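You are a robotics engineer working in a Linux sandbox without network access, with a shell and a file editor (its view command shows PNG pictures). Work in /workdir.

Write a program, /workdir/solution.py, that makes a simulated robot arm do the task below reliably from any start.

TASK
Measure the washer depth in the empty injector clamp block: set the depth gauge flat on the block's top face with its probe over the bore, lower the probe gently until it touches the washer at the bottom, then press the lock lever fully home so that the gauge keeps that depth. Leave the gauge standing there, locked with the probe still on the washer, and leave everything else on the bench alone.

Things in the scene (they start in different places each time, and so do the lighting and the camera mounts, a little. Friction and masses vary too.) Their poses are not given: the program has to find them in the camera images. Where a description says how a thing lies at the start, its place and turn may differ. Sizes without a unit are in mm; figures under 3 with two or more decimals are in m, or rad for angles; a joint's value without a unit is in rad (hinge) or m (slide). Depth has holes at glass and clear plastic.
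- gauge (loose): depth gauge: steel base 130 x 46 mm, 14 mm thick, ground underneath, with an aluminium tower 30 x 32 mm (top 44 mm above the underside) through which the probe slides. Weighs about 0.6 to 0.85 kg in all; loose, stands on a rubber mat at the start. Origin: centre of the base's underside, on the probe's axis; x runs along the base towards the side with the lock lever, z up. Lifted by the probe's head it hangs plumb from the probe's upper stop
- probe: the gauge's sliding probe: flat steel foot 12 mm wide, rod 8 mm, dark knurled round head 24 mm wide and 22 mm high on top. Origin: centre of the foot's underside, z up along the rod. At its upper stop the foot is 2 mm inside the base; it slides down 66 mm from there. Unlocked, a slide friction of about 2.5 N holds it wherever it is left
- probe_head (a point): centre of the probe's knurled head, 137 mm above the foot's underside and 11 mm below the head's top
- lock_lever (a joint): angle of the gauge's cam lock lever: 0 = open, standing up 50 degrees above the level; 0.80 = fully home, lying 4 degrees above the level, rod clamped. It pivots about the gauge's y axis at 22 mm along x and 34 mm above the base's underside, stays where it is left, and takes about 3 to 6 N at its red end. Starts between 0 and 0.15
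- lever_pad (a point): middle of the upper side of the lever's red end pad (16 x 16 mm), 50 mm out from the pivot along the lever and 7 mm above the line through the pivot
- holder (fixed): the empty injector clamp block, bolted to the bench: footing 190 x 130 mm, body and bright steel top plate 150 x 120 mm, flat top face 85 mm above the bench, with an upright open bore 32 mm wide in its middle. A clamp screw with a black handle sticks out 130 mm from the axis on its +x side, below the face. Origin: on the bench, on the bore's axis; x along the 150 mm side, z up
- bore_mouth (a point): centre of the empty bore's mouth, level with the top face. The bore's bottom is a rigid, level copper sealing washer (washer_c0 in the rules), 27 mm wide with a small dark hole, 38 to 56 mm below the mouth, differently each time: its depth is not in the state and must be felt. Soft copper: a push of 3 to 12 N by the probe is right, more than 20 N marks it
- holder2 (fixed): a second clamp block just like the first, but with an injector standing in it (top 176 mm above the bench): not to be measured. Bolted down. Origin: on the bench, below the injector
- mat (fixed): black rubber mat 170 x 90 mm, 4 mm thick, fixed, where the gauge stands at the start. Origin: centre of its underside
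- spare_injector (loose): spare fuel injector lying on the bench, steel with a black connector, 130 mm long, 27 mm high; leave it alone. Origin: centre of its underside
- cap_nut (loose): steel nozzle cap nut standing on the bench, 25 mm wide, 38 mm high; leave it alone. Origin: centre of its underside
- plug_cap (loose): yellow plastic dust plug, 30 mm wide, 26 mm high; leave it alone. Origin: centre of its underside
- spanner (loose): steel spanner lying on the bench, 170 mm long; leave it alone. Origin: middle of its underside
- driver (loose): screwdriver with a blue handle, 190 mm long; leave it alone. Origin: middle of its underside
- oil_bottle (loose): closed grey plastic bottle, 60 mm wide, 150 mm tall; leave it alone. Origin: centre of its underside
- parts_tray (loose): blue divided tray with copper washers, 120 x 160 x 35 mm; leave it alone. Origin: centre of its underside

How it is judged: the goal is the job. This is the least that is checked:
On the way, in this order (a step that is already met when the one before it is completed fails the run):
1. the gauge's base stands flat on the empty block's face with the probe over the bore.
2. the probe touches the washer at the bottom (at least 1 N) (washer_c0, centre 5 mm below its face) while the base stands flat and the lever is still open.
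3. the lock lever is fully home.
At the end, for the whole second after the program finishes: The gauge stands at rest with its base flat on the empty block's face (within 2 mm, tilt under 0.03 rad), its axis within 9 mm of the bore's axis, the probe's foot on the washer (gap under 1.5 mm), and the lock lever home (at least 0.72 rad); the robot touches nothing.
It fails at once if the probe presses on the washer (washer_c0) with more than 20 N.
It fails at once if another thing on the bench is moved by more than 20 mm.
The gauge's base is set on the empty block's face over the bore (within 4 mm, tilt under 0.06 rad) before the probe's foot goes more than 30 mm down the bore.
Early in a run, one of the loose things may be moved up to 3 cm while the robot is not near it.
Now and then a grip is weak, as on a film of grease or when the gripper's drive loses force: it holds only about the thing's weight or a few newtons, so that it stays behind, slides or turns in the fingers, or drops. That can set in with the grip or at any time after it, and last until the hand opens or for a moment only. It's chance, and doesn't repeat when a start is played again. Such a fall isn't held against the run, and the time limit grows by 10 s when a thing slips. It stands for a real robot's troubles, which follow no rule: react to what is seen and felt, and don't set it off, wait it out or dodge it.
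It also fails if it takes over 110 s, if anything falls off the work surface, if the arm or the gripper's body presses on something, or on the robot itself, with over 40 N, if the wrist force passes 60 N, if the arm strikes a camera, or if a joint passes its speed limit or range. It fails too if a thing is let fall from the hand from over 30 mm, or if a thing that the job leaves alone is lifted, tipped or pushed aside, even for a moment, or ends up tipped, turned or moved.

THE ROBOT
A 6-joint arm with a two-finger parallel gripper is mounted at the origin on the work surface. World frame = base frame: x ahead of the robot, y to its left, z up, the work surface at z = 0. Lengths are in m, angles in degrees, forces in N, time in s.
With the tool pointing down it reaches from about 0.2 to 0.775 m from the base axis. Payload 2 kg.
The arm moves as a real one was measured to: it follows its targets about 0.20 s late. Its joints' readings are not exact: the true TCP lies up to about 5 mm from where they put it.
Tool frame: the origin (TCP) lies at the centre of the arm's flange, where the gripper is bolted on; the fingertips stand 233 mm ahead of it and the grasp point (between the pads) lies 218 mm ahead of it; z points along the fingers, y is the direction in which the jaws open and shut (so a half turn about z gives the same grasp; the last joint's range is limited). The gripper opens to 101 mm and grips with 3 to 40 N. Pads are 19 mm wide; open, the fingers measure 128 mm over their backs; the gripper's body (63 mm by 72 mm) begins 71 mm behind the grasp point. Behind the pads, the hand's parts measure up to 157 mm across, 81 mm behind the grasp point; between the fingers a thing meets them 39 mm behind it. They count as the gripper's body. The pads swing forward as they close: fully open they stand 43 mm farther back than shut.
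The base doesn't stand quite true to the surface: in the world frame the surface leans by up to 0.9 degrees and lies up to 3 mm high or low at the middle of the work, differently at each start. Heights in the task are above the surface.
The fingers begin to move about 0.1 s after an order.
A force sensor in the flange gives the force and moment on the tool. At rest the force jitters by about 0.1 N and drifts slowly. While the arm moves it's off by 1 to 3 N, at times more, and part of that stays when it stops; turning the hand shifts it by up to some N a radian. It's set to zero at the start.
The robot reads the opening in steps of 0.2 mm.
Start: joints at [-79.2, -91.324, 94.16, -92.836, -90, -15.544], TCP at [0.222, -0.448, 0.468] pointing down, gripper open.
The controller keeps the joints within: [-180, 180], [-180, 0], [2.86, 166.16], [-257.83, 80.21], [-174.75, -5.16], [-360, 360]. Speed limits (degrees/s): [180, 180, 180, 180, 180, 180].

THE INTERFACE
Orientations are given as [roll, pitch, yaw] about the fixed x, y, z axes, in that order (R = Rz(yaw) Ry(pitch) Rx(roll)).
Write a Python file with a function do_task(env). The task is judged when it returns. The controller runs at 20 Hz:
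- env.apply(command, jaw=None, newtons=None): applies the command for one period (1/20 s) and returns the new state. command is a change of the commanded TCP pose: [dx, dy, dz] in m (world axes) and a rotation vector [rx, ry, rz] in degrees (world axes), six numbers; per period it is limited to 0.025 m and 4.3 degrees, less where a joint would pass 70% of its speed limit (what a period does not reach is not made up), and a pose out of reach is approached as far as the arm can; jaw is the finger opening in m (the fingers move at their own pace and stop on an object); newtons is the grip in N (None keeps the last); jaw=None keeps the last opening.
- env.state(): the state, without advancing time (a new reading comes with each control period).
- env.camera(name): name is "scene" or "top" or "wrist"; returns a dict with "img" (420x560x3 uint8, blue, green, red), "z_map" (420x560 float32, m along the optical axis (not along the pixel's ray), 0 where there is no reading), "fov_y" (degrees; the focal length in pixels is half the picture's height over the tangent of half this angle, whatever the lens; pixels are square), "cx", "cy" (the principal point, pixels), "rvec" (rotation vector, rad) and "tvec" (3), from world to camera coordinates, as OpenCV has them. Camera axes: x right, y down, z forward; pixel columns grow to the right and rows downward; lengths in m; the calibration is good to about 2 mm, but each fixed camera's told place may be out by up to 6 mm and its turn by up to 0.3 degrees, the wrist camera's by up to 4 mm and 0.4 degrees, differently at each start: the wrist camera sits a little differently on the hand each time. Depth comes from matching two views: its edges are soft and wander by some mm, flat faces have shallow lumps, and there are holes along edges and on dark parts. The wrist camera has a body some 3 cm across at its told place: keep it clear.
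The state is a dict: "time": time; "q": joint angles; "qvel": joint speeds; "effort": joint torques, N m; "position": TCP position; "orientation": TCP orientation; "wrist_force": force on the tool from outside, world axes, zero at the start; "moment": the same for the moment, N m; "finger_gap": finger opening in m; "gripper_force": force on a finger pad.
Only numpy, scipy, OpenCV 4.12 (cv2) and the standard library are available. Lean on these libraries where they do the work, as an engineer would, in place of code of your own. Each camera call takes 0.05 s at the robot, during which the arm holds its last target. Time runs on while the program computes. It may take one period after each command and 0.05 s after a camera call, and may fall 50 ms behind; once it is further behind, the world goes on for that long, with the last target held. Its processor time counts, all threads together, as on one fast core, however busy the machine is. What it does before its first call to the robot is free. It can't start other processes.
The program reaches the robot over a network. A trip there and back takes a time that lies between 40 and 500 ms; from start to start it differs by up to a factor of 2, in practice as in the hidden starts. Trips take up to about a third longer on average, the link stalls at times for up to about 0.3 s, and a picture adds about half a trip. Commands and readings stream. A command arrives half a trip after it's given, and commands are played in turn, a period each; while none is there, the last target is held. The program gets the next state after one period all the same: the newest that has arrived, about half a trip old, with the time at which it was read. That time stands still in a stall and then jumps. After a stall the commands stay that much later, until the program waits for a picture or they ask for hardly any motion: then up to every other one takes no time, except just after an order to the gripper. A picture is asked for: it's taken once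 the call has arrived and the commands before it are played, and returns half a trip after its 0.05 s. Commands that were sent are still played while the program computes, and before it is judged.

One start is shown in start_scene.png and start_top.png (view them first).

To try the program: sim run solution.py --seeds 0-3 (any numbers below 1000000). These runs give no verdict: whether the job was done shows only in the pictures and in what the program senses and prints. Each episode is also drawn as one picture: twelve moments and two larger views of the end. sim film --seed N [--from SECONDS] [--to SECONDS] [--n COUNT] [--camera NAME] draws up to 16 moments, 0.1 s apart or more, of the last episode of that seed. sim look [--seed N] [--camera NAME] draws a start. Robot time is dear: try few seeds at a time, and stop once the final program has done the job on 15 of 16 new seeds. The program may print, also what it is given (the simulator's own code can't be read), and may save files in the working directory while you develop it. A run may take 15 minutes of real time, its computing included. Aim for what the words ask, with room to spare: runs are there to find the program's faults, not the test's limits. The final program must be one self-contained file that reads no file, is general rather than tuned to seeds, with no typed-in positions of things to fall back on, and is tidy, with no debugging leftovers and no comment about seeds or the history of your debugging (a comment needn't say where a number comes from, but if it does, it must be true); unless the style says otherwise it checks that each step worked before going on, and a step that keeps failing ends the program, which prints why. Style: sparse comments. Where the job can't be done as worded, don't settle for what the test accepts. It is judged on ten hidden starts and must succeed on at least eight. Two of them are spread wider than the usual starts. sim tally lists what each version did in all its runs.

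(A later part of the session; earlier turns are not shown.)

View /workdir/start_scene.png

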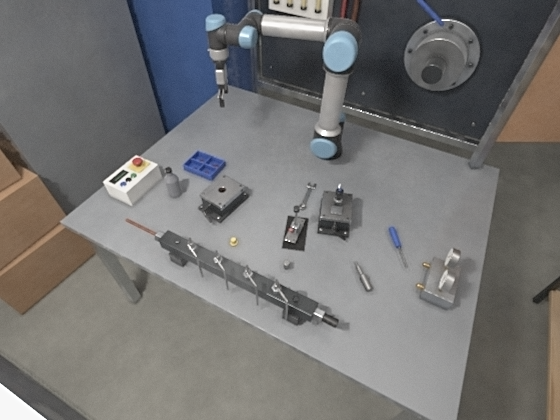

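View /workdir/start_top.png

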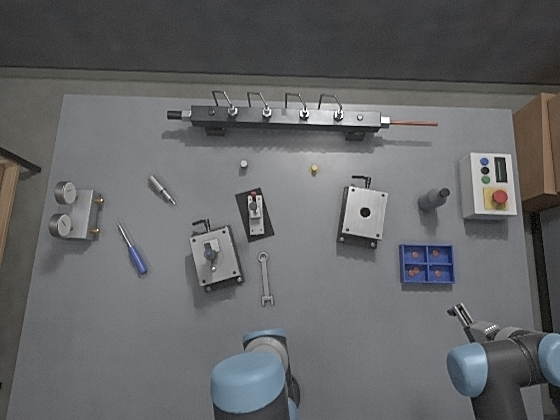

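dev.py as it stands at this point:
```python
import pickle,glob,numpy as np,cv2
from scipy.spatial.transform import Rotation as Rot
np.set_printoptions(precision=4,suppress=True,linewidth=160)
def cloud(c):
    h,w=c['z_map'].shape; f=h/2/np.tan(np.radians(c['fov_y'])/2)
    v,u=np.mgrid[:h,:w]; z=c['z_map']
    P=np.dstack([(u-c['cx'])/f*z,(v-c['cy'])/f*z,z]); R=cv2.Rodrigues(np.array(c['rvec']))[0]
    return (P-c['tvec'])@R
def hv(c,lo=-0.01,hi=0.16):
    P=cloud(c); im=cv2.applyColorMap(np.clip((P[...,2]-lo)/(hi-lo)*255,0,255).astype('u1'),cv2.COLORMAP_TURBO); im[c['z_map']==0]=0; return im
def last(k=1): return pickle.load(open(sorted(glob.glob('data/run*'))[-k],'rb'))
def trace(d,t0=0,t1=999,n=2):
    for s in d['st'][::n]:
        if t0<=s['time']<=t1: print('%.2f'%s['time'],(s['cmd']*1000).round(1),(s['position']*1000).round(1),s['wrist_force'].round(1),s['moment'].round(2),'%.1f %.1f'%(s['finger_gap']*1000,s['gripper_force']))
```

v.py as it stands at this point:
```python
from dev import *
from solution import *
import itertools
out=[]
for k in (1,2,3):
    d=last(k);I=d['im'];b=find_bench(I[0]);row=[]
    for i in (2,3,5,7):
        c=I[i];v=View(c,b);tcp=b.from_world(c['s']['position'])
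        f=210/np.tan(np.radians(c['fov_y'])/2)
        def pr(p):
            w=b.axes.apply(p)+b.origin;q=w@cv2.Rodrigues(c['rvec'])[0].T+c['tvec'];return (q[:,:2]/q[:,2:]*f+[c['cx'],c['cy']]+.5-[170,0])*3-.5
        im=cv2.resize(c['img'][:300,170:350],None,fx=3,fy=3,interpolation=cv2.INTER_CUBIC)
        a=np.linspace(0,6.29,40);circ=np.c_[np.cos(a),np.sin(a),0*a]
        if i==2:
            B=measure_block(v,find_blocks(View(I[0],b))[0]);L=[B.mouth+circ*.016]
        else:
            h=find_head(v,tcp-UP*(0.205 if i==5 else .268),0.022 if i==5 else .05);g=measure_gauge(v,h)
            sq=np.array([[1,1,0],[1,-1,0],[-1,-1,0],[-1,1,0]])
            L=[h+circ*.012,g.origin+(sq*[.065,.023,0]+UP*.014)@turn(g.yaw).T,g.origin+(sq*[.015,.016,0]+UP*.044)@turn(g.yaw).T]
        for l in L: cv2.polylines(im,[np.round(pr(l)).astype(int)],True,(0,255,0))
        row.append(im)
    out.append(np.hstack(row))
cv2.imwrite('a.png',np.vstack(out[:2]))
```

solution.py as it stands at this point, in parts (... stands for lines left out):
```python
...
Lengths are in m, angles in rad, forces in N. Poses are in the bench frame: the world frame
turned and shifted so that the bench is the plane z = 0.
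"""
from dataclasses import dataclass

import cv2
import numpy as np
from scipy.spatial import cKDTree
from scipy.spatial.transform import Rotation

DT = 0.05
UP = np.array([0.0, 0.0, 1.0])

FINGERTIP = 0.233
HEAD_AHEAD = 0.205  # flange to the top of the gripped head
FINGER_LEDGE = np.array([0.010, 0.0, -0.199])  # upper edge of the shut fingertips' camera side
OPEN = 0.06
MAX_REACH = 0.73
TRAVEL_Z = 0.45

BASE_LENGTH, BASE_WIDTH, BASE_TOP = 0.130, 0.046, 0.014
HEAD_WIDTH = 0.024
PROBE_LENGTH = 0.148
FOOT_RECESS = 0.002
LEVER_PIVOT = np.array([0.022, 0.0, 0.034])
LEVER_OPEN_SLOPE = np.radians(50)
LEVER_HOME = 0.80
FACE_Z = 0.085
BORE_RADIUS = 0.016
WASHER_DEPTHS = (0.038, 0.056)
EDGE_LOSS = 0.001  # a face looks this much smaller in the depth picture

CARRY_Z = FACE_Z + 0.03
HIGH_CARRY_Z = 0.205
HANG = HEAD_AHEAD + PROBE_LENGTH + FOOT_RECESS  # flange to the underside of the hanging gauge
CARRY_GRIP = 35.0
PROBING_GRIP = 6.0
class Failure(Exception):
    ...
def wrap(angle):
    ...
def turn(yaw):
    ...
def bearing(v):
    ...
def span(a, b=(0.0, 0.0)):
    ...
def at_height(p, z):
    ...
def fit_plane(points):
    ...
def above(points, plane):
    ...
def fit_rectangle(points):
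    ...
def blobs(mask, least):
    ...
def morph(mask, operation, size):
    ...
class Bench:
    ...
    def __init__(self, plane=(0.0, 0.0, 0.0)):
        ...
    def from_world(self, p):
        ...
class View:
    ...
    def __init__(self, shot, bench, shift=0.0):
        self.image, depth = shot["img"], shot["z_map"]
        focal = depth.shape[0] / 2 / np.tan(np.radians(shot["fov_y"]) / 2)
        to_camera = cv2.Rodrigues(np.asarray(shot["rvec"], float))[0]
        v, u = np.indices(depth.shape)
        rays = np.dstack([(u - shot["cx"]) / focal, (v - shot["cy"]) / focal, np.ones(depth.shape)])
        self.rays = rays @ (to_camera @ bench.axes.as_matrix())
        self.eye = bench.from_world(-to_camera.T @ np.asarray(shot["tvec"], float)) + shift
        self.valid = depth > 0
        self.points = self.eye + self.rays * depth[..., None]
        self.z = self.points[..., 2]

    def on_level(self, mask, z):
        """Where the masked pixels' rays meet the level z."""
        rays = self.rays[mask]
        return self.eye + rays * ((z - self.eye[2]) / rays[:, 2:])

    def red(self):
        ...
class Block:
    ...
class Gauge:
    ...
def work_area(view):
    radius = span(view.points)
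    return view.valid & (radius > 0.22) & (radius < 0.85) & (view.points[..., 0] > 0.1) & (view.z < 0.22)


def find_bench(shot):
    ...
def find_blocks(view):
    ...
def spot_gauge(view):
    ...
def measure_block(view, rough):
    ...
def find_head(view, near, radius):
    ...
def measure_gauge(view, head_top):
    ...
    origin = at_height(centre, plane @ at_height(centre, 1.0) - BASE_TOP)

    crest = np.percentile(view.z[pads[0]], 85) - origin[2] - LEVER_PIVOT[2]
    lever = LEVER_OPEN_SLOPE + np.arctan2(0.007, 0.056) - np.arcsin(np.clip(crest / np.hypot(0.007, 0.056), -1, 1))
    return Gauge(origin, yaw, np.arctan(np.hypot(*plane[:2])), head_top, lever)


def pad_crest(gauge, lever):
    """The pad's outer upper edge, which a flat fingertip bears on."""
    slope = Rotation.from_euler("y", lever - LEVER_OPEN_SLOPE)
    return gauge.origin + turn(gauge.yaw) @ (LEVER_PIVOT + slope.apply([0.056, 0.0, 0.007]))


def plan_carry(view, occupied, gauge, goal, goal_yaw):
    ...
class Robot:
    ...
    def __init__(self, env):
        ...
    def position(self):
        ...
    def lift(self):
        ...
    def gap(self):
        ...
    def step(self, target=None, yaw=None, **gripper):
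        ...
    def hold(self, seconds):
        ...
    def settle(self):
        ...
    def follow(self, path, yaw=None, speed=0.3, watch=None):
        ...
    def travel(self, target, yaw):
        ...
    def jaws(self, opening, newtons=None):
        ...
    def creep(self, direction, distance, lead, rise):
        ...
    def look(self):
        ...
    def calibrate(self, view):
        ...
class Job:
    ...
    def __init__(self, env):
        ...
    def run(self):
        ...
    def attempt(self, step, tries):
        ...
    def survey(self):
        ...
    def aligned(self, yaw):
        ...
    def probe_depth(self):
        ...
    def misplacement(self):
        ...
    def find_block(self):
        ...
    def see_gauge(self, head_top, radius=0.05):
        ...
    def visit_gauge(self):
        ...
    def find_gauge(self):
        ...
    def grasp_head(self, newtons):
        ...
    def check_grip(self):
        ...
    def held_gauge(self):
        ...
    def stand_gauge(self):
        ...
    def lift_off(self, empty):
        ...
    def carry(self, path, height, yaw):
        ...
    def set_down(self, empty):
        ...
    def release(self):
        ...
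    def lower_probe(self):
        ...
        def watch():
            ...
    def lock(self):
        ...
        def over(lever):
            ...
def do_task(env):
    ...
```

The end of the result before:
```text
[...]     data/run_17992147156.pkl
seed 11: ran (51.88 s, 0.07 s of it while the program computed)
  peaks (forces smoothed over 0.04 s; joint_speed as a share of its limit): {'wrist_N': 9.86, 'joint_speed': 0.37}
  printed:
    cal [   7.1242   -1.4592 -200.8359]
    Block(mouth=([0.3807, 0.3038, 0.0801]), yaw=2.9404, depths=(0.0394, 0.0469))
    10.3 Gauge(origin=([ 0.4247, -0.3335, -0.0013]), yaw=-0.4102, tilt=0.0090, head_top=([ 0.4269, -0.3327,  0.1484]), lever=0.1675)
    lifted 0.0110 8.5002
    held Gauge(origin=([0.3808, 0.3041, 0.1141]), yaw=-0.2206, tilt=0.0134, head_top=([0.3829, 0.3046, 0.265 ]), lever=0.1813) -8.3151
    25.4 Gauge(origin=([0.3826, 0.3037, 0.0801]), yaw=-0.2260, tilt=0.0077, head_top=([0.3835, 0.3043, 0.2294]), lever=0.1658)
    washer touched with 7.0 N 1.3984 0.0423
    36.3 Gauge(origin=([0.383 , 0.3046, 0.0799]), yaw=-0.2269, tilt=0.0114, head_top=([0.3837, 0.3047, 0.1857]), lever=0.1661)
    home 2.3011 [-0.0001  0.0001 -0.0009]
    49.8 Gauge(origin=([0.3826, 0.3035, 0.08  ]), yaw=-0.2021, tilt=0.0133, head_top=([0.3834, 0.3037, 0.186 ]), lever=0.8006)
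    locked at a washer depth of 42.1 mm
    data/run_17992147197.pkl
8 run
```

```bash
cd /workdir; cat > fault.py <<'E'

_Job=Job
def _mk(mode,arg):
    class Job(_Job):
        def __init__(s,env):
            super().__init__(env); s.done=False; r=s.robot; st=r.step; s.left=0; s.phase=None
            def step(target=None,yaw=None,**g):
                if not s.done:
                    if mode=='carry' and s.phase=='carry' and span(r.target,s.block.mouth)<arg:
                        s.done=True; s.left=8; print('INJECT',r.state['time']); g=dict(jaw=0.028)
                    if mode=='grasp' and g.get('newtons')==CARRY_GRIP: s.done=True; g=dict(g,newtons=arg); print('INJECT')
                    if mode=='probe' and s.phase=='probe' and r.target[2]<s.z0-arg: s.done=True; g=dict(jaw=0.026); print('INJECT')
                elif s.left:
                    s.left-=1
                    if not s.left: g=dict(jaw=0.0)
                st(target,yaw,**g)
            r.step=step
        def carry(s,*a): s.phase='carry'; super().carry(*a); s.phase=None
        def grasp_head(s,n):
            e=super().grasp_head(n)
            if n==PROBING_GRIP: s.phase='probe'; s.z0=s.robot.target[2]
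            return e
    return Job
E
cat > gof.sh <<'E'
(cat solution.py fault.py; echo "Job=_mk('$2',$3)"; cat hook.py) > t.py; sim run t.py --seeds $1 | sed -E 's/([0-9]\.[0-9]{4})[0-9]+/\1/g; s/array//g'
E
sh gof.sh 9 carry 0.3; sh gof.sh 10 carry 0.07; sh gof.sh 7 grasp 3; sh gof.sh 6 probe 0.02
```

```text
seed 9: ran (62.49 s, 0.07 s of it while the program computed)
  peaks (forces smoothed over 0.04 s; joint_speed as a share of its limit): {'wrist_N': 7.95, 'joint_speed': 0.31}
  printed:
    cal [  10.4837   -1.6701 -198.4368]
    Block(mouth=([0.589 , 0.2526, 0.0904]), yaw=3.0202, depths=(0.0468, 0.0543))
    9.1 Gauge(origin=([ 0.4843, -0.2847,  0.0091]), yaw=0.1345, tilt=0.0090, head_top=([ 0.4847, -0.2848,  0.1588]), lever=0.1504)
    lifted 0.0112 6.8233
    INJECT 16.5417
    17.4 s, stand_gauge: the probe's head is not between the pads
    25.9 Gauge(origin=([0.379 , 0.0759, 0.0056]), yaw=0.0402, tilt=0.0097, head_top=([0.3806, 0.0763, 0.1532]), lever=0.2139)
    lifted 0.0115 6.6922
    held Gauge(origin=([0.5884, 0.2531, 0.1142]), yaw=-0.1244, tilt=0.0075, head_top=([0.5906, 0.253 , 0.265 ]), lever=0.2210) -5.6801
    37.2 Gauge(origin=([0.5906, 0.2525, 0.0903]), yaw=-0.1222, tilt=0.0052, head_top=([0.5911, 0.2528, 0.2398]), lever=0.2033)
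    washer touched with 6.6 N 1.1534 0.0498
    47.4 Gauge(origin=([0.5907, 0.2527, 0.0901]), yaw=-0.1115, tilt=0.0084, head_top=([0.5914, 0.2529, 0.1886]), lever=0.2002)
    home 1.9550 [-0.0001  0.     -0.0007]
    60.5 Gauge(origin=([0.5916, 0.2526, 0.0903]), yaw=-0.1148, tilt=0.0088, head_top=([0.5914, 0.2523, 0.1887]), lever=0.7965)
    locked at a washer depth of 49.7 mm
    data/run_17992147962.pkl
seed 9 drawn, picture: /workdir/pics/film_18_9.png
1 run
seed 10: ran (28.34 s, 0.06 s of it while the program computed)
  peaks (forces smoothed over 0.04 s; joint_speed as a share of its limit): {'wrist_N': 7.69, 'joint_speed': 0.28}
  printed:
    cal [   7.6544    2.2373 -201.2126]
    Block(mouth=([0.5113, 0.1639, 0.0807]), yaw=0.1541, depths=(0.0386, 0.0461))
    8.2 Gauge(origin=([ 0.5131, -0.0584,  0.0008]), yaw=-0.2238, tilt=0.0058, head_top=([ 0.5144, -0.0591,  0.1502]), lever=0.0736)
    lifted 0.0114 7.0523
    INJECT 15.025
    16.3 s, stand_gauge: the probe's head is not between the pads
    searching the bench: the probe's head is not in sight
    23.3 s, stand_gauge: no standing gauge in sight
    24.3 s, stand_gauge: no standing gauge in sight
    25.4 s, stand_gauge: no standing gauge in sight
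    26.4 s, stand_gauge: no standing gauge in sight
    giving up: stand_gauge failed 5 times
    data/run_17992148241.pkl
seed 10 drawn, picture: /workdir/pics/film_19_10.png
1 run
seed 7: ran (52.24 s, 0.06 s of it while the program computed)
  peaks (forces smoothed over 0.04 s; joint_speed as a share of its limit): {'wrist_N': 8.8, 'joint_speed': 0.29}
  printed:
    cal [  10.0543    0.8381 -198.4077]
    Block(mouth=([0.4925, 0.0781, 0.0862]), yaw=3.0301, depths=(0.0436, 0.0511))
    7.9 Gauge(origin=([0.5993, 0.2463, 0.0049]), yaw=0.4390, tilt=0.0070, head_top=([0.6017, 0.2472, 0.1545]), lever=0.0690)
    INJECT
    lifted 0.0111 8.3613
    15.4 s, stand_gauge: the probe's head is not between the pads
    23.4 s, stand_gauge: the probe's head is not in sight
    searching the bench: the probe's head is not in sight
    32.4 s, stand_gauge: the probe's head is not in sight
    searching the bench: the probe's head is not in sight
    41.3 s, stand_gauge: the probe's head is not in sight
    searching the bench: the probe's head is not in sight
    50.3 s, stand_gauge: the probe's head is not in sight
    giving up: stand_gauge failed 5 times
    data/run_17992148658.pkl
seed 7 drawn, picture: /workdir/pics/film_20_7.png
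1 run
seed 6: ran (63.85 s, 0.08 s of it while the program computed)
  peaks (forces smoothed over 0.04 s; joint_speed as a share of its limit): {'wrist_N': 8.61, 'joint_speed': 0.42}
  printed:
    cal [  10.6294   -1.143  -196.4803]
    Block(mouth=([0.603 , 0.0178, 0.0877]), yaw=3.0909, depths=(0.0527, 0.0602))
    8.0 Gauge(origin=([ 0.5123, -0.2332,  0.0059]), yaw=0.5595, tilt=0.0114, head_top=([ 0.5145, -0.2326,  0.1552]), lever=0.0575)
    lifted 0.0115 6.6421
    held Gauge(origin=([0.6035, 0.0193, 0.1144]), yaw=-0.0503, tilt=0.0127, head_top=([0.6051, 0.0183, 0.265 ]), lever=0.0652) -6.2089
    20.0 Gauge(origin=([0.6034, 0.018 , 0.0878]), yaw=-0.0584, tilt=0.0053, head_top=([0.6053, 0.0169, 0.2368]), lever=0.0491)
    INJECT
    34.1 s, lower_probe: the washer was not felt
    36.8 Gauge(origin=([0.6027, 0.017 , 0.0879]), yaw=-0.0518, tilt=0.0054, head_top=([0.6042, 0.0169, 0.2113]), lever=0.0576)
    washer touched with 5.7 N 1.2516 0.0556
    47.8 Gauge(origin=([0.6038, 0.0178, 0.0875]), yaw=-0.0590, tilt=0.0047, head_top=([0.6052, 0.017 , 0.1798]), lever=0.0431)
    home 2.4646 [-0.      0.     -0.0012]
    61.9 Gauge(origin=([0.604 , 0.0176, 0.0878]), yaw=-0.0584, tilt=0.0037, head_top=([0.605 , 0.0168, 0.1802]), lever=0.8052)
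    locked at a washer depth of 55.5 mm
    data/run_17992149229.pkl
seed 6 drawn, picture: /workdir/pics/film_21_6.png
1 run
```

```bash
cd /workdir; python3 -c "
from dev import *
rows=[]
for f in ('17992148241','17992148658'):
    d=pickle.load(open('data/run_%s.pkl'%f,'rb'));I=d['im']
    T=[c for c in I if c['name']=='top'][-1];W=[c for c in I if c['name']=='wrist'][-1]
    rows.append(np.hstack([T['img'],hv(T),W['img'],hv(W)]))
cv2.imwrite('a.png',np.vstack(rows)); trace(d,12,16,2)"
```

View /workdir/a.png

```text
12.03 [597.8 243.  376.6] [597.9 243.1 368.4] [-3.1  1.2 -8.6] [-0.01  0.1   0.04] 23.7 4.0
12.12 [597.8 243.  376.6] [597.9 243.  371.8] [-2.6  0.7 -7.4] [-0.08  0.09  0.03] 23.7 4.0
12.22 [597.8 243.  376.6] [597.8 243.  374.2] [-2.4  1.  -8.1] [0.   0.01 0.04] 23.7 4.0
12.35 [597.8 243.  376.6] [597.8 243.  375.2] [-2.7  0.6 -8.1] [-0.03  0.07  0.03] 23.7 4.0
12.43 [597.8 243.  376.6] [597.8 243.  375.5] [-3.2  0.7 -8.1] [-0.04  0.11  0.04] 23.7 4.0
13.05 [597.8 243.  376.6] [597.8 243.  375.7] [-2.8  1.2 -8. ] [-0.03  0.08  0.05] 23.7 4.0
13.15 [597.8 243.  376.6] [597.8 243.  375.7] [-2.7  1.2 -8. ] [0.01 0.01 0.04] 23.7 4.0
13.26 [597.8 243.  380.3] [597.8 243.  375.7] [-2.8  1.  -8. ] [-0.02  0.07  0.04] 23.7 4.0
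13.35 [597.7 242.8 390.9] [597.8 243.  375.7] [-2.9  1.1 -8. ] [-0.03  0.08  0.04] 23.7 4.0
13.45 [597.5 242.7 406.8] [597.8 243.  375.7] [-2.7  0.9 -7.8] [0.01 0.02 0.05] 23.7 4.0
13.55 [597.3 242.5 425.6] [597.8 243.  375.7] [-2.8  0.9 -8.3] [-0.02  0.06  0.04] 23.7 4.0
13.66 [597.1 242.2 444.4] [597.8 243.  377.2] [-3.1  0.7 -9. ] [-0.03  0.07  0.04] 23.7 4.0
13.75 [596.9 242.1 460.3] [597.8 242.9 381.4] [-2.5  0.6 -9.6] [-0.01  0.03  0.03] 23.7 4.0
13.81 [596.8 241.9 470.9] [597.8 242.9 386.4] [-2.2  0.4 -8.9] [-0.02  0.03  0.04] 23.7 4.0
13.89 [596.8 241.9 474.6] [597.8 242.8 396.6] [ -3.2   0.8 -10.3] [-0.03  0.09  0.03] 23.7 4.0
14.05 [593.1 242.7 474.6] [597.8 242.6 422.5] [-3.2  0.1 -8.7] [-0.02  0.03  0.03] 23.7 4.0
14.15 [582.8 238.  474.4] [597.7 242.4 439.8] [-3.2  1.  -6.8] [-0.03  0.06  0.04] 23.7 4.0
14.26 [569.5 225.8 474.2] [597.4 242.2 455.9] [-3.7  0.2 -6.9] [-0.01  0.07  0.03] 23.7 4.0
14.37 [554.3 208.1 473.8] [597.1 242.1 466.5] [-2.3  1.2 -8.1] [-0.03  0.02  0.05] 23.7 4.0
14.43 [538.3 186.3 473.4] [596.5 242.2 469.5] [-2.   1.  -7.8] [-0.04 -0.08  0.04] 23.7 4.0
14.52 [522.7 162.4 473. ] [593.4 241.8 471.8] [-2.1  1.6 -8.3] [ 0.09 -0.13  0.04] 23.7 4.0
14.62 [508.7 138.2 472.5] [585.8 238.1 472.9] [-2.   2.6 -8.8] [ 0.29 -0.09  0.03] 23.7 4.1
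14.76 [497.3 115.5 472.2] [569.4 223.2 473.4] [-1.4  2.8 -7.5] [ 0.3  -0.13  0.04] 23.7 4.1
14.87 [489.7  96.  471.9] [554.  204.7 473.4] [-1.4  3.1 -5.5] [0.19 0.   0.04] 23.7 4.0
14.97 [487.   81.4 471.7] [538.9 183.8 473.2] [-2.4  1.2 -6.2] [0.08 0.05 0.03] 23.7 3.9
15.03 [489.3  74.3 471.6] [530.2 170.5 473.1] [-2.6  1.7 -7.6] [0.04 0.06 0.03] 23.7 3.8
15.15 [490.   73.7 471.6] [512.9 141.5 472.6] [-2.1  2.  -7.6] [-0.07  0.16  0.04] 23.5 3.8
15.22 [490.   73.7 471.6] [505.1 126.7 472.3] [-1.3  1.3 -7.2] [-0.09  0.21  0.04] 23.5 3.8
15.36 [490.   73.7 471.6] [493.4  99.5 472.1] [-1.5  0.8  0.6] [-0.08  0.1   0.03] 14.9 0.0
15.43 [490.   73.7 471.6] [490.8  88.9 472.1] [-2.2  1.8  0. ] [-0.12  0.1   0.04] 1.0 0.0
15.54 [490.   73.7 471.6] [490.   79.6 471.9] [-2.4  1.  -0. ] [-0.09  0.06  0.04] -0.0 0.0
15.62 [490.   73.7 471.6] [490.   76.6 471.7] [-2.5  0.7 -0.8] [-0.04  0.06  0.02] -0.0 0.0
15.72 [490.   73.7 471.6] [490.   74.7 471.7] [-1.6  1.  -0.2] [-0.01  0.05  0.02] -0.0 0.0
15.84 [490.   73.7 471.6] [490.   74.  471.6] [-1.9  1.7  0.1] [0.   0.06 0.04] 12.4 0.0
15.94 [490.   73.7 471.6] [490.   73.8 471.6] [-1.8  1.6  0.2] [0.01 0.06 0.03] 25.1 0.0
```

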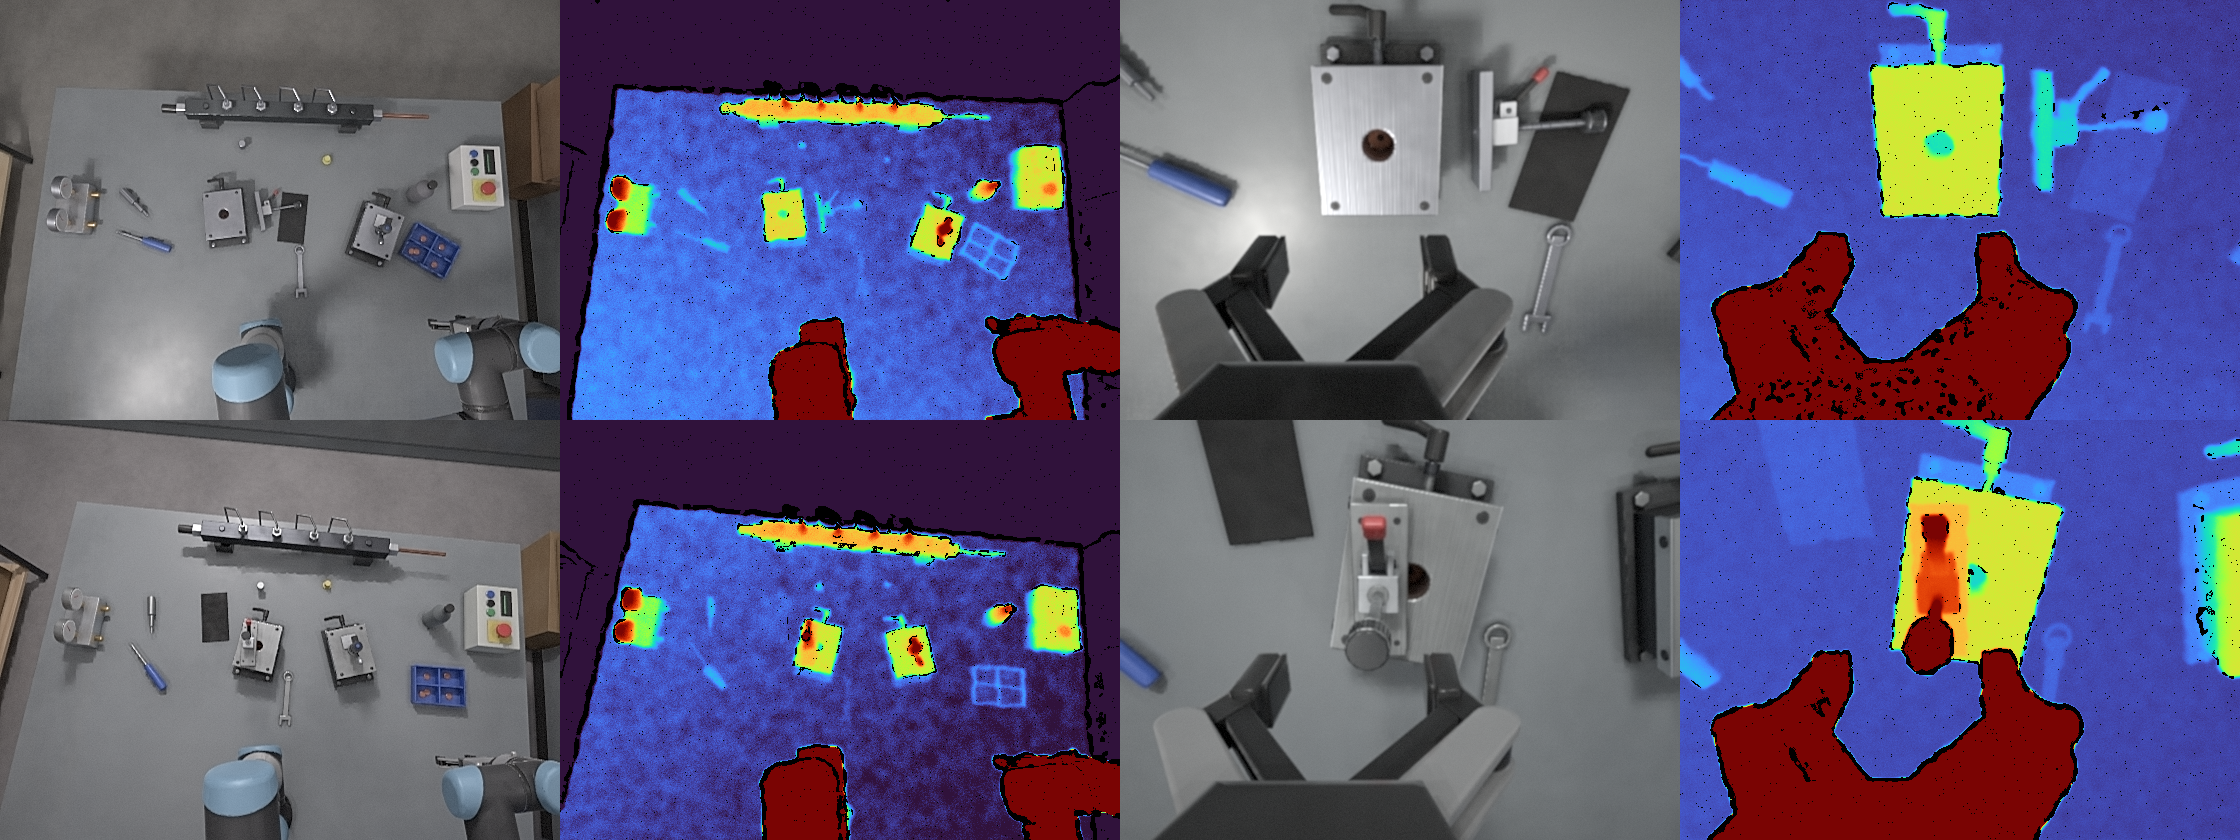

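```bash
cd /workdir; python3 - <<'E'
s=open('solution.py').read()
def rep(a,b):
    global s
    assert s.count(a)==1,a
    s=s.replace(a,b)
def between(a,b,new):
    global s
    i=s.index(a);j=s.index(b,i);s=s[:i]+new+s[j:]
rep("from scipy.spatial import cKDTree","from scipy.optimize import differential_evolution\nfrom scipy.spatial import cKDTree")
between('        self.image, depth = shot','    def on_level','''        self.image, self.depth = shot["img"], shot["z_map"]
        focal = self.depth.shape[0] / 2 / np.tan(np.radians(shot["fov_y"]) / 2)
        lens = np.array([[focal, 0, shot["cx"]], [0, focal, shot["cy"]], [0, 0, 1]])
        to_camera = cv2.Rodrigues(np.asarray(shot["rvec"], float))[0]
        self.to_pixels = lens @ to_camera @ bench.axes.as_matrix()
        self.eye = bench.from_world(-to_camera.T @ np.asarray(shot["tvec"], float)) + shift
        v, u = np.indices(self.depth.shape)
        self.rays = np.dstack([u, v, np.ones_like(u)]) @ np.linalg.inv(self.to_pixels).T
        self.valid = self.depth > 0
        self.points = self.eye + self.rays * self.depth[..., None]
        self.z = self.points[..., 2]

    def behind(self, points):
        """How far each point lies behind the surface seen there; infinite without a reading."""
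        u, v, depth = np.moveaxis((points - self.eye) @ self.to_pixels.T, -1, 0)
        rows, columns = self.depth.shape
        seen = self.depth[np.rint(v / depth).astype(int).clip(0, rows - 1),
                          np.rint(u / depth).astype(int).clip(0, columns - 1)]
        return np.where(seen > 0, depth - seen, np.inf)

''')
rep("def pad_crest(",'''def red_spots(view):
    """Red things of about the size of the lever's pad."""
    spots = []
    for spot in blobs(view.red() & work_area(view), 4):
        centre = np.median(view.points[spot], axis=0)
        if 0.004 < span(view.on_level(spot, centre[2]), centre).max() < 0.018:
            spots.append(centre)
    return spots[:3]


def gauge_surface():
    """Points and normals on boxes that stand for the base, tower, rod and head."""
    random = np.random.default_rng(0)
    points, normals = [], []
    for size, height, count in (((BASE_LENGTH, BASE_WIDTH, BASE_TOP), 0.007, 160), ((0.030, 0.032, 0.030), 0.029, 40),
                                ((0.006, 0.006, 0.084), 0.086, 30), ((0.020, 0.020, 0.022), 0.139, 60)):
        size = np.array(size)
        normal = np.eye(3)[random.choice(3, count, p=1 / size / sum(1 / size))] * random.choice([-1, 1], (count, 1))
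        inside = random.uniform(-1, 1, (count, 3)) * (size / 2 - EDGE_LOSS)
        points.append(np.where(normal != 0, normal * size / 2, inside) + height * UP)
        normals.append(normal)
    return np.vstack(points), np.vstack(normals)


def fit_gauge(view, pad):
    """Score, origin and axes of the gauge in whatever attitude, given where its red pad is."""
    surface, normals = gauge_surface()
    pad_on_gauge = np.array([0.057, 0.0, 0.070])

    def misfit(poses, tolerance):
        axes = Rotation.from_rotvec(poses[:, :3]).as_matrix().transpose(0, 2, 1)
        points = (surface - pad_on_gauge) @ axes + (pad + poses[:, 3:])[:, None]
        facing = np.sum(normals @ axes * (view.eye - points), axis=-1) > 0.05
        behind = view.behind(points) / tolerance
        agreement = np.exp(-behind**2) - (behind < -1.5)
        return np.mean(3 * (points[..., 2] < -0.008) - facing * agreement, axis=1)

    turns = Rotation.random(8000, random_state=0)
    turns = turns[turns.apply(UP)[:, 2] > -0.3].as_rotvec()
    poses = np.c_[turns, np.zeros_like(turns)]
    reach = np.array([0.3] * 3 + [0.014] * 3)
    best = min((differential_evolution(lambda x: misfit(x.T, 0.005), np.c_[pose - reach, pose + reach], popsize=8,
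                                       maxiter=30, seed=0, polish=False, vectorized=True, updating="deferred")
                for pose in poses[np.argsort(misfit(poses, 0.012))[:6]]), key=lambda result: result.fun)
    axes = Rotation.from_rotvec(best.x[:3]).as_matrix()
    return -best.fun, pad + best.x[3:] - axes @ pad_on_gauge, axes


def pad_crest(''')
rep("(view.z < 0.22)","(view.z < 0.26)")
open('solution.py','w').write(s)
E
cat > v.py <<'E'
from dev import *
from solution import *
import time
out=[]
for f,i in (('17992148241',-1),('17992148658',-1),('17992140393',-1),('17992147962',4),('17992147156',2),('17992147089',2)):
    d=pickle.load(open('data/run_%s.pkl'%f,'rb'));I=d['im'];b=find_bench(I[0]);c=[c for c in I if c['name']=='wrist'][i]
    print('top spots',red_spots(View([c for c in I if c['name']=='top'][-1],b)))
    v=View(c,b);im=c['img'].copy()
    for p in red_spots(v):
        t=time.time();sc,o,R=fit_gauge(v,p);print(f,p,sc,o,np.arccos(R[2,2]),time.time()-t)
        q=(gauge_surface()[0]@R.T+o-v.eye)@v.to_pixels.T
        for u in q[:,:2]/q[:,2:]: cv2.circle(im,tuple(np.rint(u).astype(int).tolist()),0,(0,255,0))
    print(' false anchor',fit_gauge(v,v.points[100,100])[0],fit_gauge(v,v.points[120,250])[0])
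    out.append(im)
cv2.imwrite('a.png',np.vstack([np.hstack(out[:3]),np.hstack(out[3:])]))
E
python3 v.py
```

View /workdir/a.png

```text
top spots [array([ 0.4126, -0.4582,  0.0061]), array([0.5985, 0.0012, 0.0101])]
17992148241 [0.5973 0.0051 0.0186] 0.23198742267748967 [0.5259 0.0613 0.0174] 1.6278167381774515 0.4347233772277832
17992148241 [0.501  0.1651 0.0385] 0.059662367918211036 [0.5855 0.1637 0.0616] 1.4844602002981573 0.3859684467315674
17992148241 [0.515  0.1702 0.0537] 0.09776066439655859 [0.5921 0.1308 0.0626] 1.5146316853716644 0.38718438148498535
 false anchor -0.030877228076374517 0.06479057131542588
top spots [array([0.5437, 0.11  , 0.1446]), array([ 0.408 , -0.4665,  0.0083])]
17992148658 [0.546  0.1087 0.1631] 0.13371258144299408 [0.4941 0.1001 0.0871] 0.045645328346122005 0.4067559242248535
 false anchor -0.08837955206020466 0.12142913016931942
top spots []
17992140393 [ 0.6241 -0.2283  0.1709] 0.28744390747422405 [ 0.5878 -0.1718  0.1106] 0.4240049871292481 0.37834644317626953
17992140393 [ 0.3598 -0.4314  0.0104] 0.035934129803875725 [ 0.3304 -0.5058  0.0171] 1.6240630803439189 0.34801387786865234
17992140393 [ 0.4182 -0.4294  0.0096] 0.03910470195796608 [ 0.4186 -0.5297  0.0169] 1.6609137683990218 0.3368337154388428
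 false anchor 0.027776870784338645 0.27163099180362404
top spots [array([0.445 , 0.0842, 0.0529]), array([ 0.3771, -0.4298,  0.0086])]
17992147962 [0.4392 0.0768 0.0768] 0.17501876526679222 [ 0.4747  0.0316 -0.007 ] 0.010773466464287852 0.36774563789367676
 false anchor -0.038728250993218645 0.054088500153805
top spots [array([ 0.5689, -0.0694,  0.0571]), array([ 0.4123, -0.4566,  0.0093])]
17992147156 [ 0.5642 -0.0678  0.0744] 0.13326508649862517 [ 0.5133 -0.0591 -0.0024] 0.042051136166668356 0.3743891716003418
 false anchor 0.10708254198508761 -0.051719388762108826
top spots [array([0.5924, 0.1248, 0.0534]), array([ 0.402 , -0.4193,  0.0068])]
17992147089 [0.5883 0.1252 0.0721] 0.1483375996052749 [ 0.5391  0.1381 -0.0029] 0.03973332114106824 0.35680246353149414
 false anchor -0.12368535189445262 -0.0474185107156735
```

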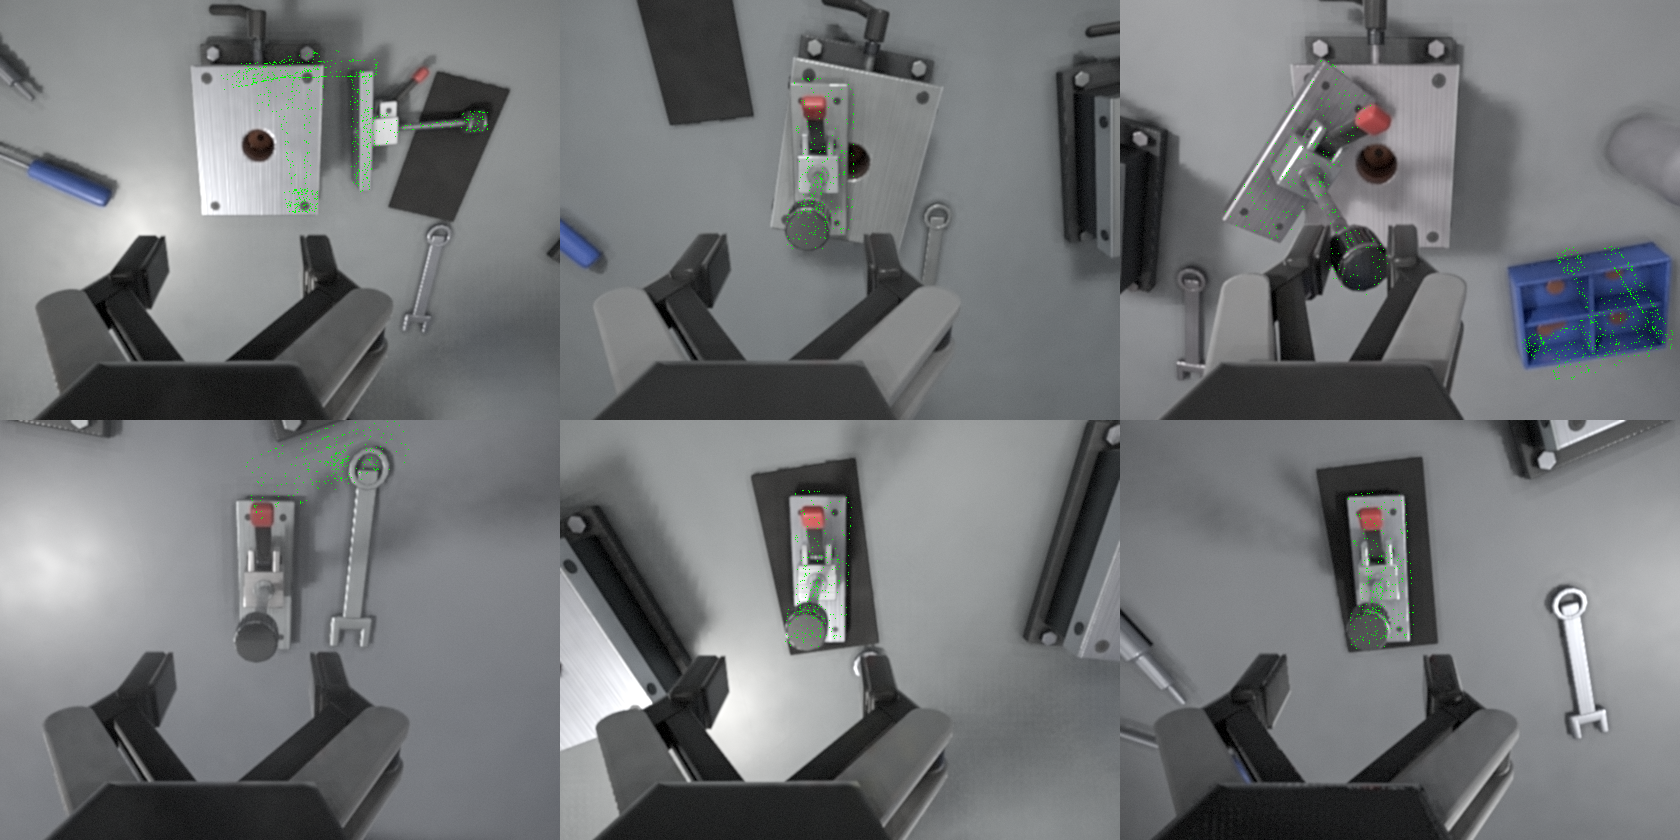

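```bash
cd /workdir; python3 - <<'E'
s=open('solution.py').read()
def between(a,b,new):
    global s
    i=s.index(a);j=s.index(b,i);s=s[:i]+new+s[j:]
between("def gauge_surface","    turns = Rot",'''def gauge_surface():
    """Points and normals, part by part, on boxes that stand for the base, tower, rod and head."""
    random = np.random.default_rng(0)
    sizes = np.array([[BASE_LENGTH, BASE_WIDTH, BASE_TOP], [0.030, 0.032, 0.030],
                      [0.006, 0.006, 0.084], [0.020, 0.020, 0.022]])
    points, normals = [], []
    for size, height in zip(sizes, (0.007, 0.029, 0.086, HEAD_CENTRE)):
        normal = np.eye(3)[random.choice(3, 60, p=1 / size / sum(1 / size))] * random.choice([-1, 1], (60, 1))
        inside = random.uniform(-1, 1, (60, 3)) * (size / 2 - EDGE_LOSS)
        points.append(np.where(normal != 0, normal * size / 2, inside) + height * UP)
        normals.append(normal)
    return np.array(points), np.array(normals)


def fit_gauge(view, pad):
    """Score, origin and axes of the gauge in whatever attitude, given where its red pad is."""
    surface, normals = gauge_surface()
    pad_on_gauge = np.array([0.057, 0.0, 0.070])

    def misfit(poses, tolerance):
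        """Faces towards the camera should be seen, with open space around them."""
        axes = Rotation.from_rotvec(poses[:, :3]).inv().as_matrix()[:, None]
        points = (surface - pad_on_gauge) @ axes + (pad + poses[:, 3:])[:, None, None]
        outward = normals @ axes
        facing = np.sum(outward * (view.eye - points), axis=-1) > 0.05
        behind = view.behind(points) / tolerance
        seen = np.sum(facing * (np.exp(-behind**2) - (behind < -1.5)), axis=2) / (facing.sum(axis=2) + 1)
        crowded = np.exp(-(view.behind(points + 0.012 * outward) / 0.005) ** 2) + 3 * (points[..., 2] < -0.008)
        return (crowded.mean(axis=2) - seen) @ [0.35, 0.2, 0.15, 0.3]

''')
s=s.replace("FOOT_RECESS = 0.002\n","FOOT_RECESS = 0.002\nHEAD_CENTRE = 0.139\n")
s=s.replace("pose + reach], popsize","pose + reach], x0=pose, popsize")
open('solution.py','w').write(s)
E
sed -i 's/gauge_surface()\[0\]@/gauge_surface()[0].reshape(-1,3)@/' v.py; python3 v.py
cat > v2.py <<'E'
from dev import *
from solution import *
for f in sorted(glob.glob('data/run*'))[1:16]:
    d=pickle.load(open(f,'rb'));I=d['im'];b=find_bench(I[0])
    for c in (I[0],I[1],I[3]):
        v=View(c,b);B,G,R=cv2.split(v.image.astype('f'))
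        print(c['name'],[(int(m.sum()),round(float(np.median(v.z[m])),2),round(float(np.median(((G-B)/(R-G+1e-3))[m])),2),round(float(np.median(((R+1)/(G+1))[m])),2)) for m in blobs((R-G>20)&(R>1.3*G)&work_area(v),6)][:4],end=' ')
    print()
E
python3 v2.py
```

```text
top spots [array([ 0.4126, -0.4582,  0.0061]), array([0.5985, 0.0012, 0.0101])]
17992148241 [0.5973 0.0051 0.0186] 0.46671127535359946 [0.5262 0.0607 0.0189] 1.6193951783766893 0.4582366943359375
17992148241 [0.501  0.1651 0.0385] 0.40631202314475023 [0.573  0.2049 0.0549] 1.4676824305288545 0.38904237747192383
17992148241 [0.515  0.1702 0.0537] 0.3788524527825043 [0.5867 0.1402 0.0569] 1.4762256255232993 0.38629722595214844
 false anchor -0.44027437356332966 0.15062304998516307
top spots [array([0.5437, 0.11  , 0.1446]), array([ 0.408 , -0.4665,  0.0083])]
17992148658 [0.546  0.1087 0.1631] 0.5179475481799495 [0.4913 0.1062 0.0863] 0.0275973299407547 0.4229304790496826
 false anchor -0.4749749761901406 0.47722486661857344
top spots []
17992140393 [ 0.6241 -0.2283  0.1709] 0.6477509388825213 [ 0.5867 -0.1715  0.1094] 0.4323492019466984 0.40313267707824707
17992140393 [ 0.3598 -0.4314  0.0104] 0.030969017833523037 [ 0.456  -0.4346  0.0169] 1.647841796840974 0.3666551113128662
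17992140393 [ 0.4182 -0.4294  0.0096] 0.009617623568618172 [ 0.4316 -0.5061  0.0165] 1.6597068263032582 0.37033653259277344
 false anchor -0.04465750924871245 0.6059491758148217
top spots [array([0.445 , 0.0842, 0.0529]), array([ 0.3771, -0.4298,  0.0086])]
17992147962 [0.4392 0.0768 0.0768] 0.11596706474708084 [0.3458 0.0695 0.05  ] 1.9392142768850922 0.36925840377807617
 false anchor -0.12039764930308484 0.06860062662535224
top spots [array([ 0.5689, -0.0694,  0.0571]), array([ 0.4123, -0.4566,  0.0093])]
17992147156 [ 0.5642 -0.0678  0.0744] 0.5360381947379144 [ 0.5115 -0.0529 -0.0015] 0.030753156722504876 0.4887354373931885
 false anchor 0.0032154934295102744 0.4315607957577762
top spots [array([0.5924, 0.1248, 0.0534]), array([ 0.402 , -0.4193,  0.0068])]
17992147089 [0.5883 0.1252 0.0721] 0.5100291909764154 [ 0.5387  0.1462 -0.0027] 0.0399601663447695 0.39612793922424316
 false anchor -0.7784216464686111 0.4765637036666122
top [(31, 0.06, 0.0, 1.84), (28, 0.01, 0.13, 1.34)] wrist [(131, 0.01, 0.18, 1.44), (116, 0.01, 0.04, 1.42), (53, 0.01, 0.14, 1.46), (35, 0.01, 0.08, 1.42)] wrist [(691, 0.18, 0.0, 1.98), (136, 0.01, 0.0, 1.39), (125, 0.01, 0.17, 1.43), (78, 0.01, 0.1, 1.44)] 
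top [(17, 0.0, 0.0, 1.4), (16, 0.06, 0.0, 1.56)] wrist [] wrist [(479, 0.07, 0.0, 1.96)] 
top [(30, 0.05, -0.01, 1.56), (27, 0.01, 0.09, 1.35), (6, 0.01, -0.05, 1.32)] wrist [(469, 0.08, -0.01, 2.15), (207, 0.05, 0.36, 1.51)] wrist [(496, 0.08, 0.0, 2.14), (354, 0.01, 0.27, 1.49), (244, 0.01, 0.26, 1.46), (14, 0.08, 0.29, 1.44)] 
top [(21, 0.01, 0.12, 1.34), (20, 0.06, -0.01, 1.58), (7, 0.04, 0.38, 1.43)] wrist [(46, 0.04, 0.29, 1.31)] wrist [(505, 0.08, -0.01, 1.89)] 
top [(19, 0.01, 0.12, 1.35), (14, 0.06, -0.04, 1.79)] wrist [] wrist [(490, 0.08, 0.0, 1.89)] 
top [(31, 0.06, -0.04, 1.59), (6, 0.01, 0.11, 1.34)] wrist [(489, 0.01, 0.41, 1.4), (257, 0.01, 0.41, 1.4), (104, 0.03, 0.43, 1.46), (85, 0.01, 0.37, 1.42)] wrist [(546, 0.08, 0.0, 2.01)] 
top [(16, 0.06, -0.09, 1.44), (7, 0.01, 0.18, 1.32)] wrist [(364, 0.08, -0.01, 1.86), (340, 0.04, 0.41, 1.46)] wrist [(508, 0.08, -0.01, 1.97), (121, 0.01, 0.22, 1.39), (109, 0.01, 0.26, 1.39), (6, 0.03, -0.07, 1.4)] 
top [(28, 0.06, -0.03, 1.5), (19, 0.01, 0.17, 1.34)] wrist [] wrist [(556, 0.08, -0.02, 1.91)] 
top [(37, 0.05, 0.0, 1.54), (17, 0.01, 0.12, 1.33)] wrist [(267, 0.07, 0.0, 1.93)] wrist [(498, 0.07, -0.01, 2.0)] 
top [(29, 0.06, 0.0, 1.55), (9, 0.01, 0.26, 1.32)] wrist [] wrist [(462, 0.08, 0.0, 1.79), (182, 0.01, 0.36, 1.36), (178, 0.02, 0.36, 1.36), (151, 0.01, 0.28, 1.37)] 
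top [(34, 0.06, -0.03, 1.47), (18, 0.01, 0.1, 1.34)] wrist [(211, 0.04, 0.41, 1.5), (124, 0.07, 0.0, 1.95), (21, 0.04, 0.38, 1.54)] wrist [(495, 0.07, 0.01, 1.89)] 
top [(20, 0.01, 0.02, 1.35), (19, 0.06, 0.0, 1.53)] wrist [(78, 0.04, 0.33, 1.52)] wrist [(695, 0.0, 0.36, 1.39), (502, 0.07, -0.01, 1.92), (414, 0.0, 0.33, 1.44), (381, 0.0, 0.35, 1.42)] 
top [(29, 0.06, 0.0, 1.55), (9, 0.01, 0.26, 1.32)] wrist [] wrist [(462, 0.08, 0.0, 1.79), (182, 0.01, 0.36, 1.36), (178, 0.02, 0.36, 1.36), (151, 0.01, 0.28, 1.37)] 
top [(34, 0.06, -0.03, 1.47), (18, 0.01, 0.1, 1.34)] wrist [(211, 0.04, 0.41, 1.5), (124, 0.07, 0.0, 1.95), (21, 0.04, 0.38, 1.54)] wrist [(495, 0.07, 0.01, 1.89)] 
top [(19, 0.01, 0.12, 1.35), (14, 0.06, -0.04, 1.79)] wrist [] wrist [(490, 0.08, 0.0, 1.89)]
```

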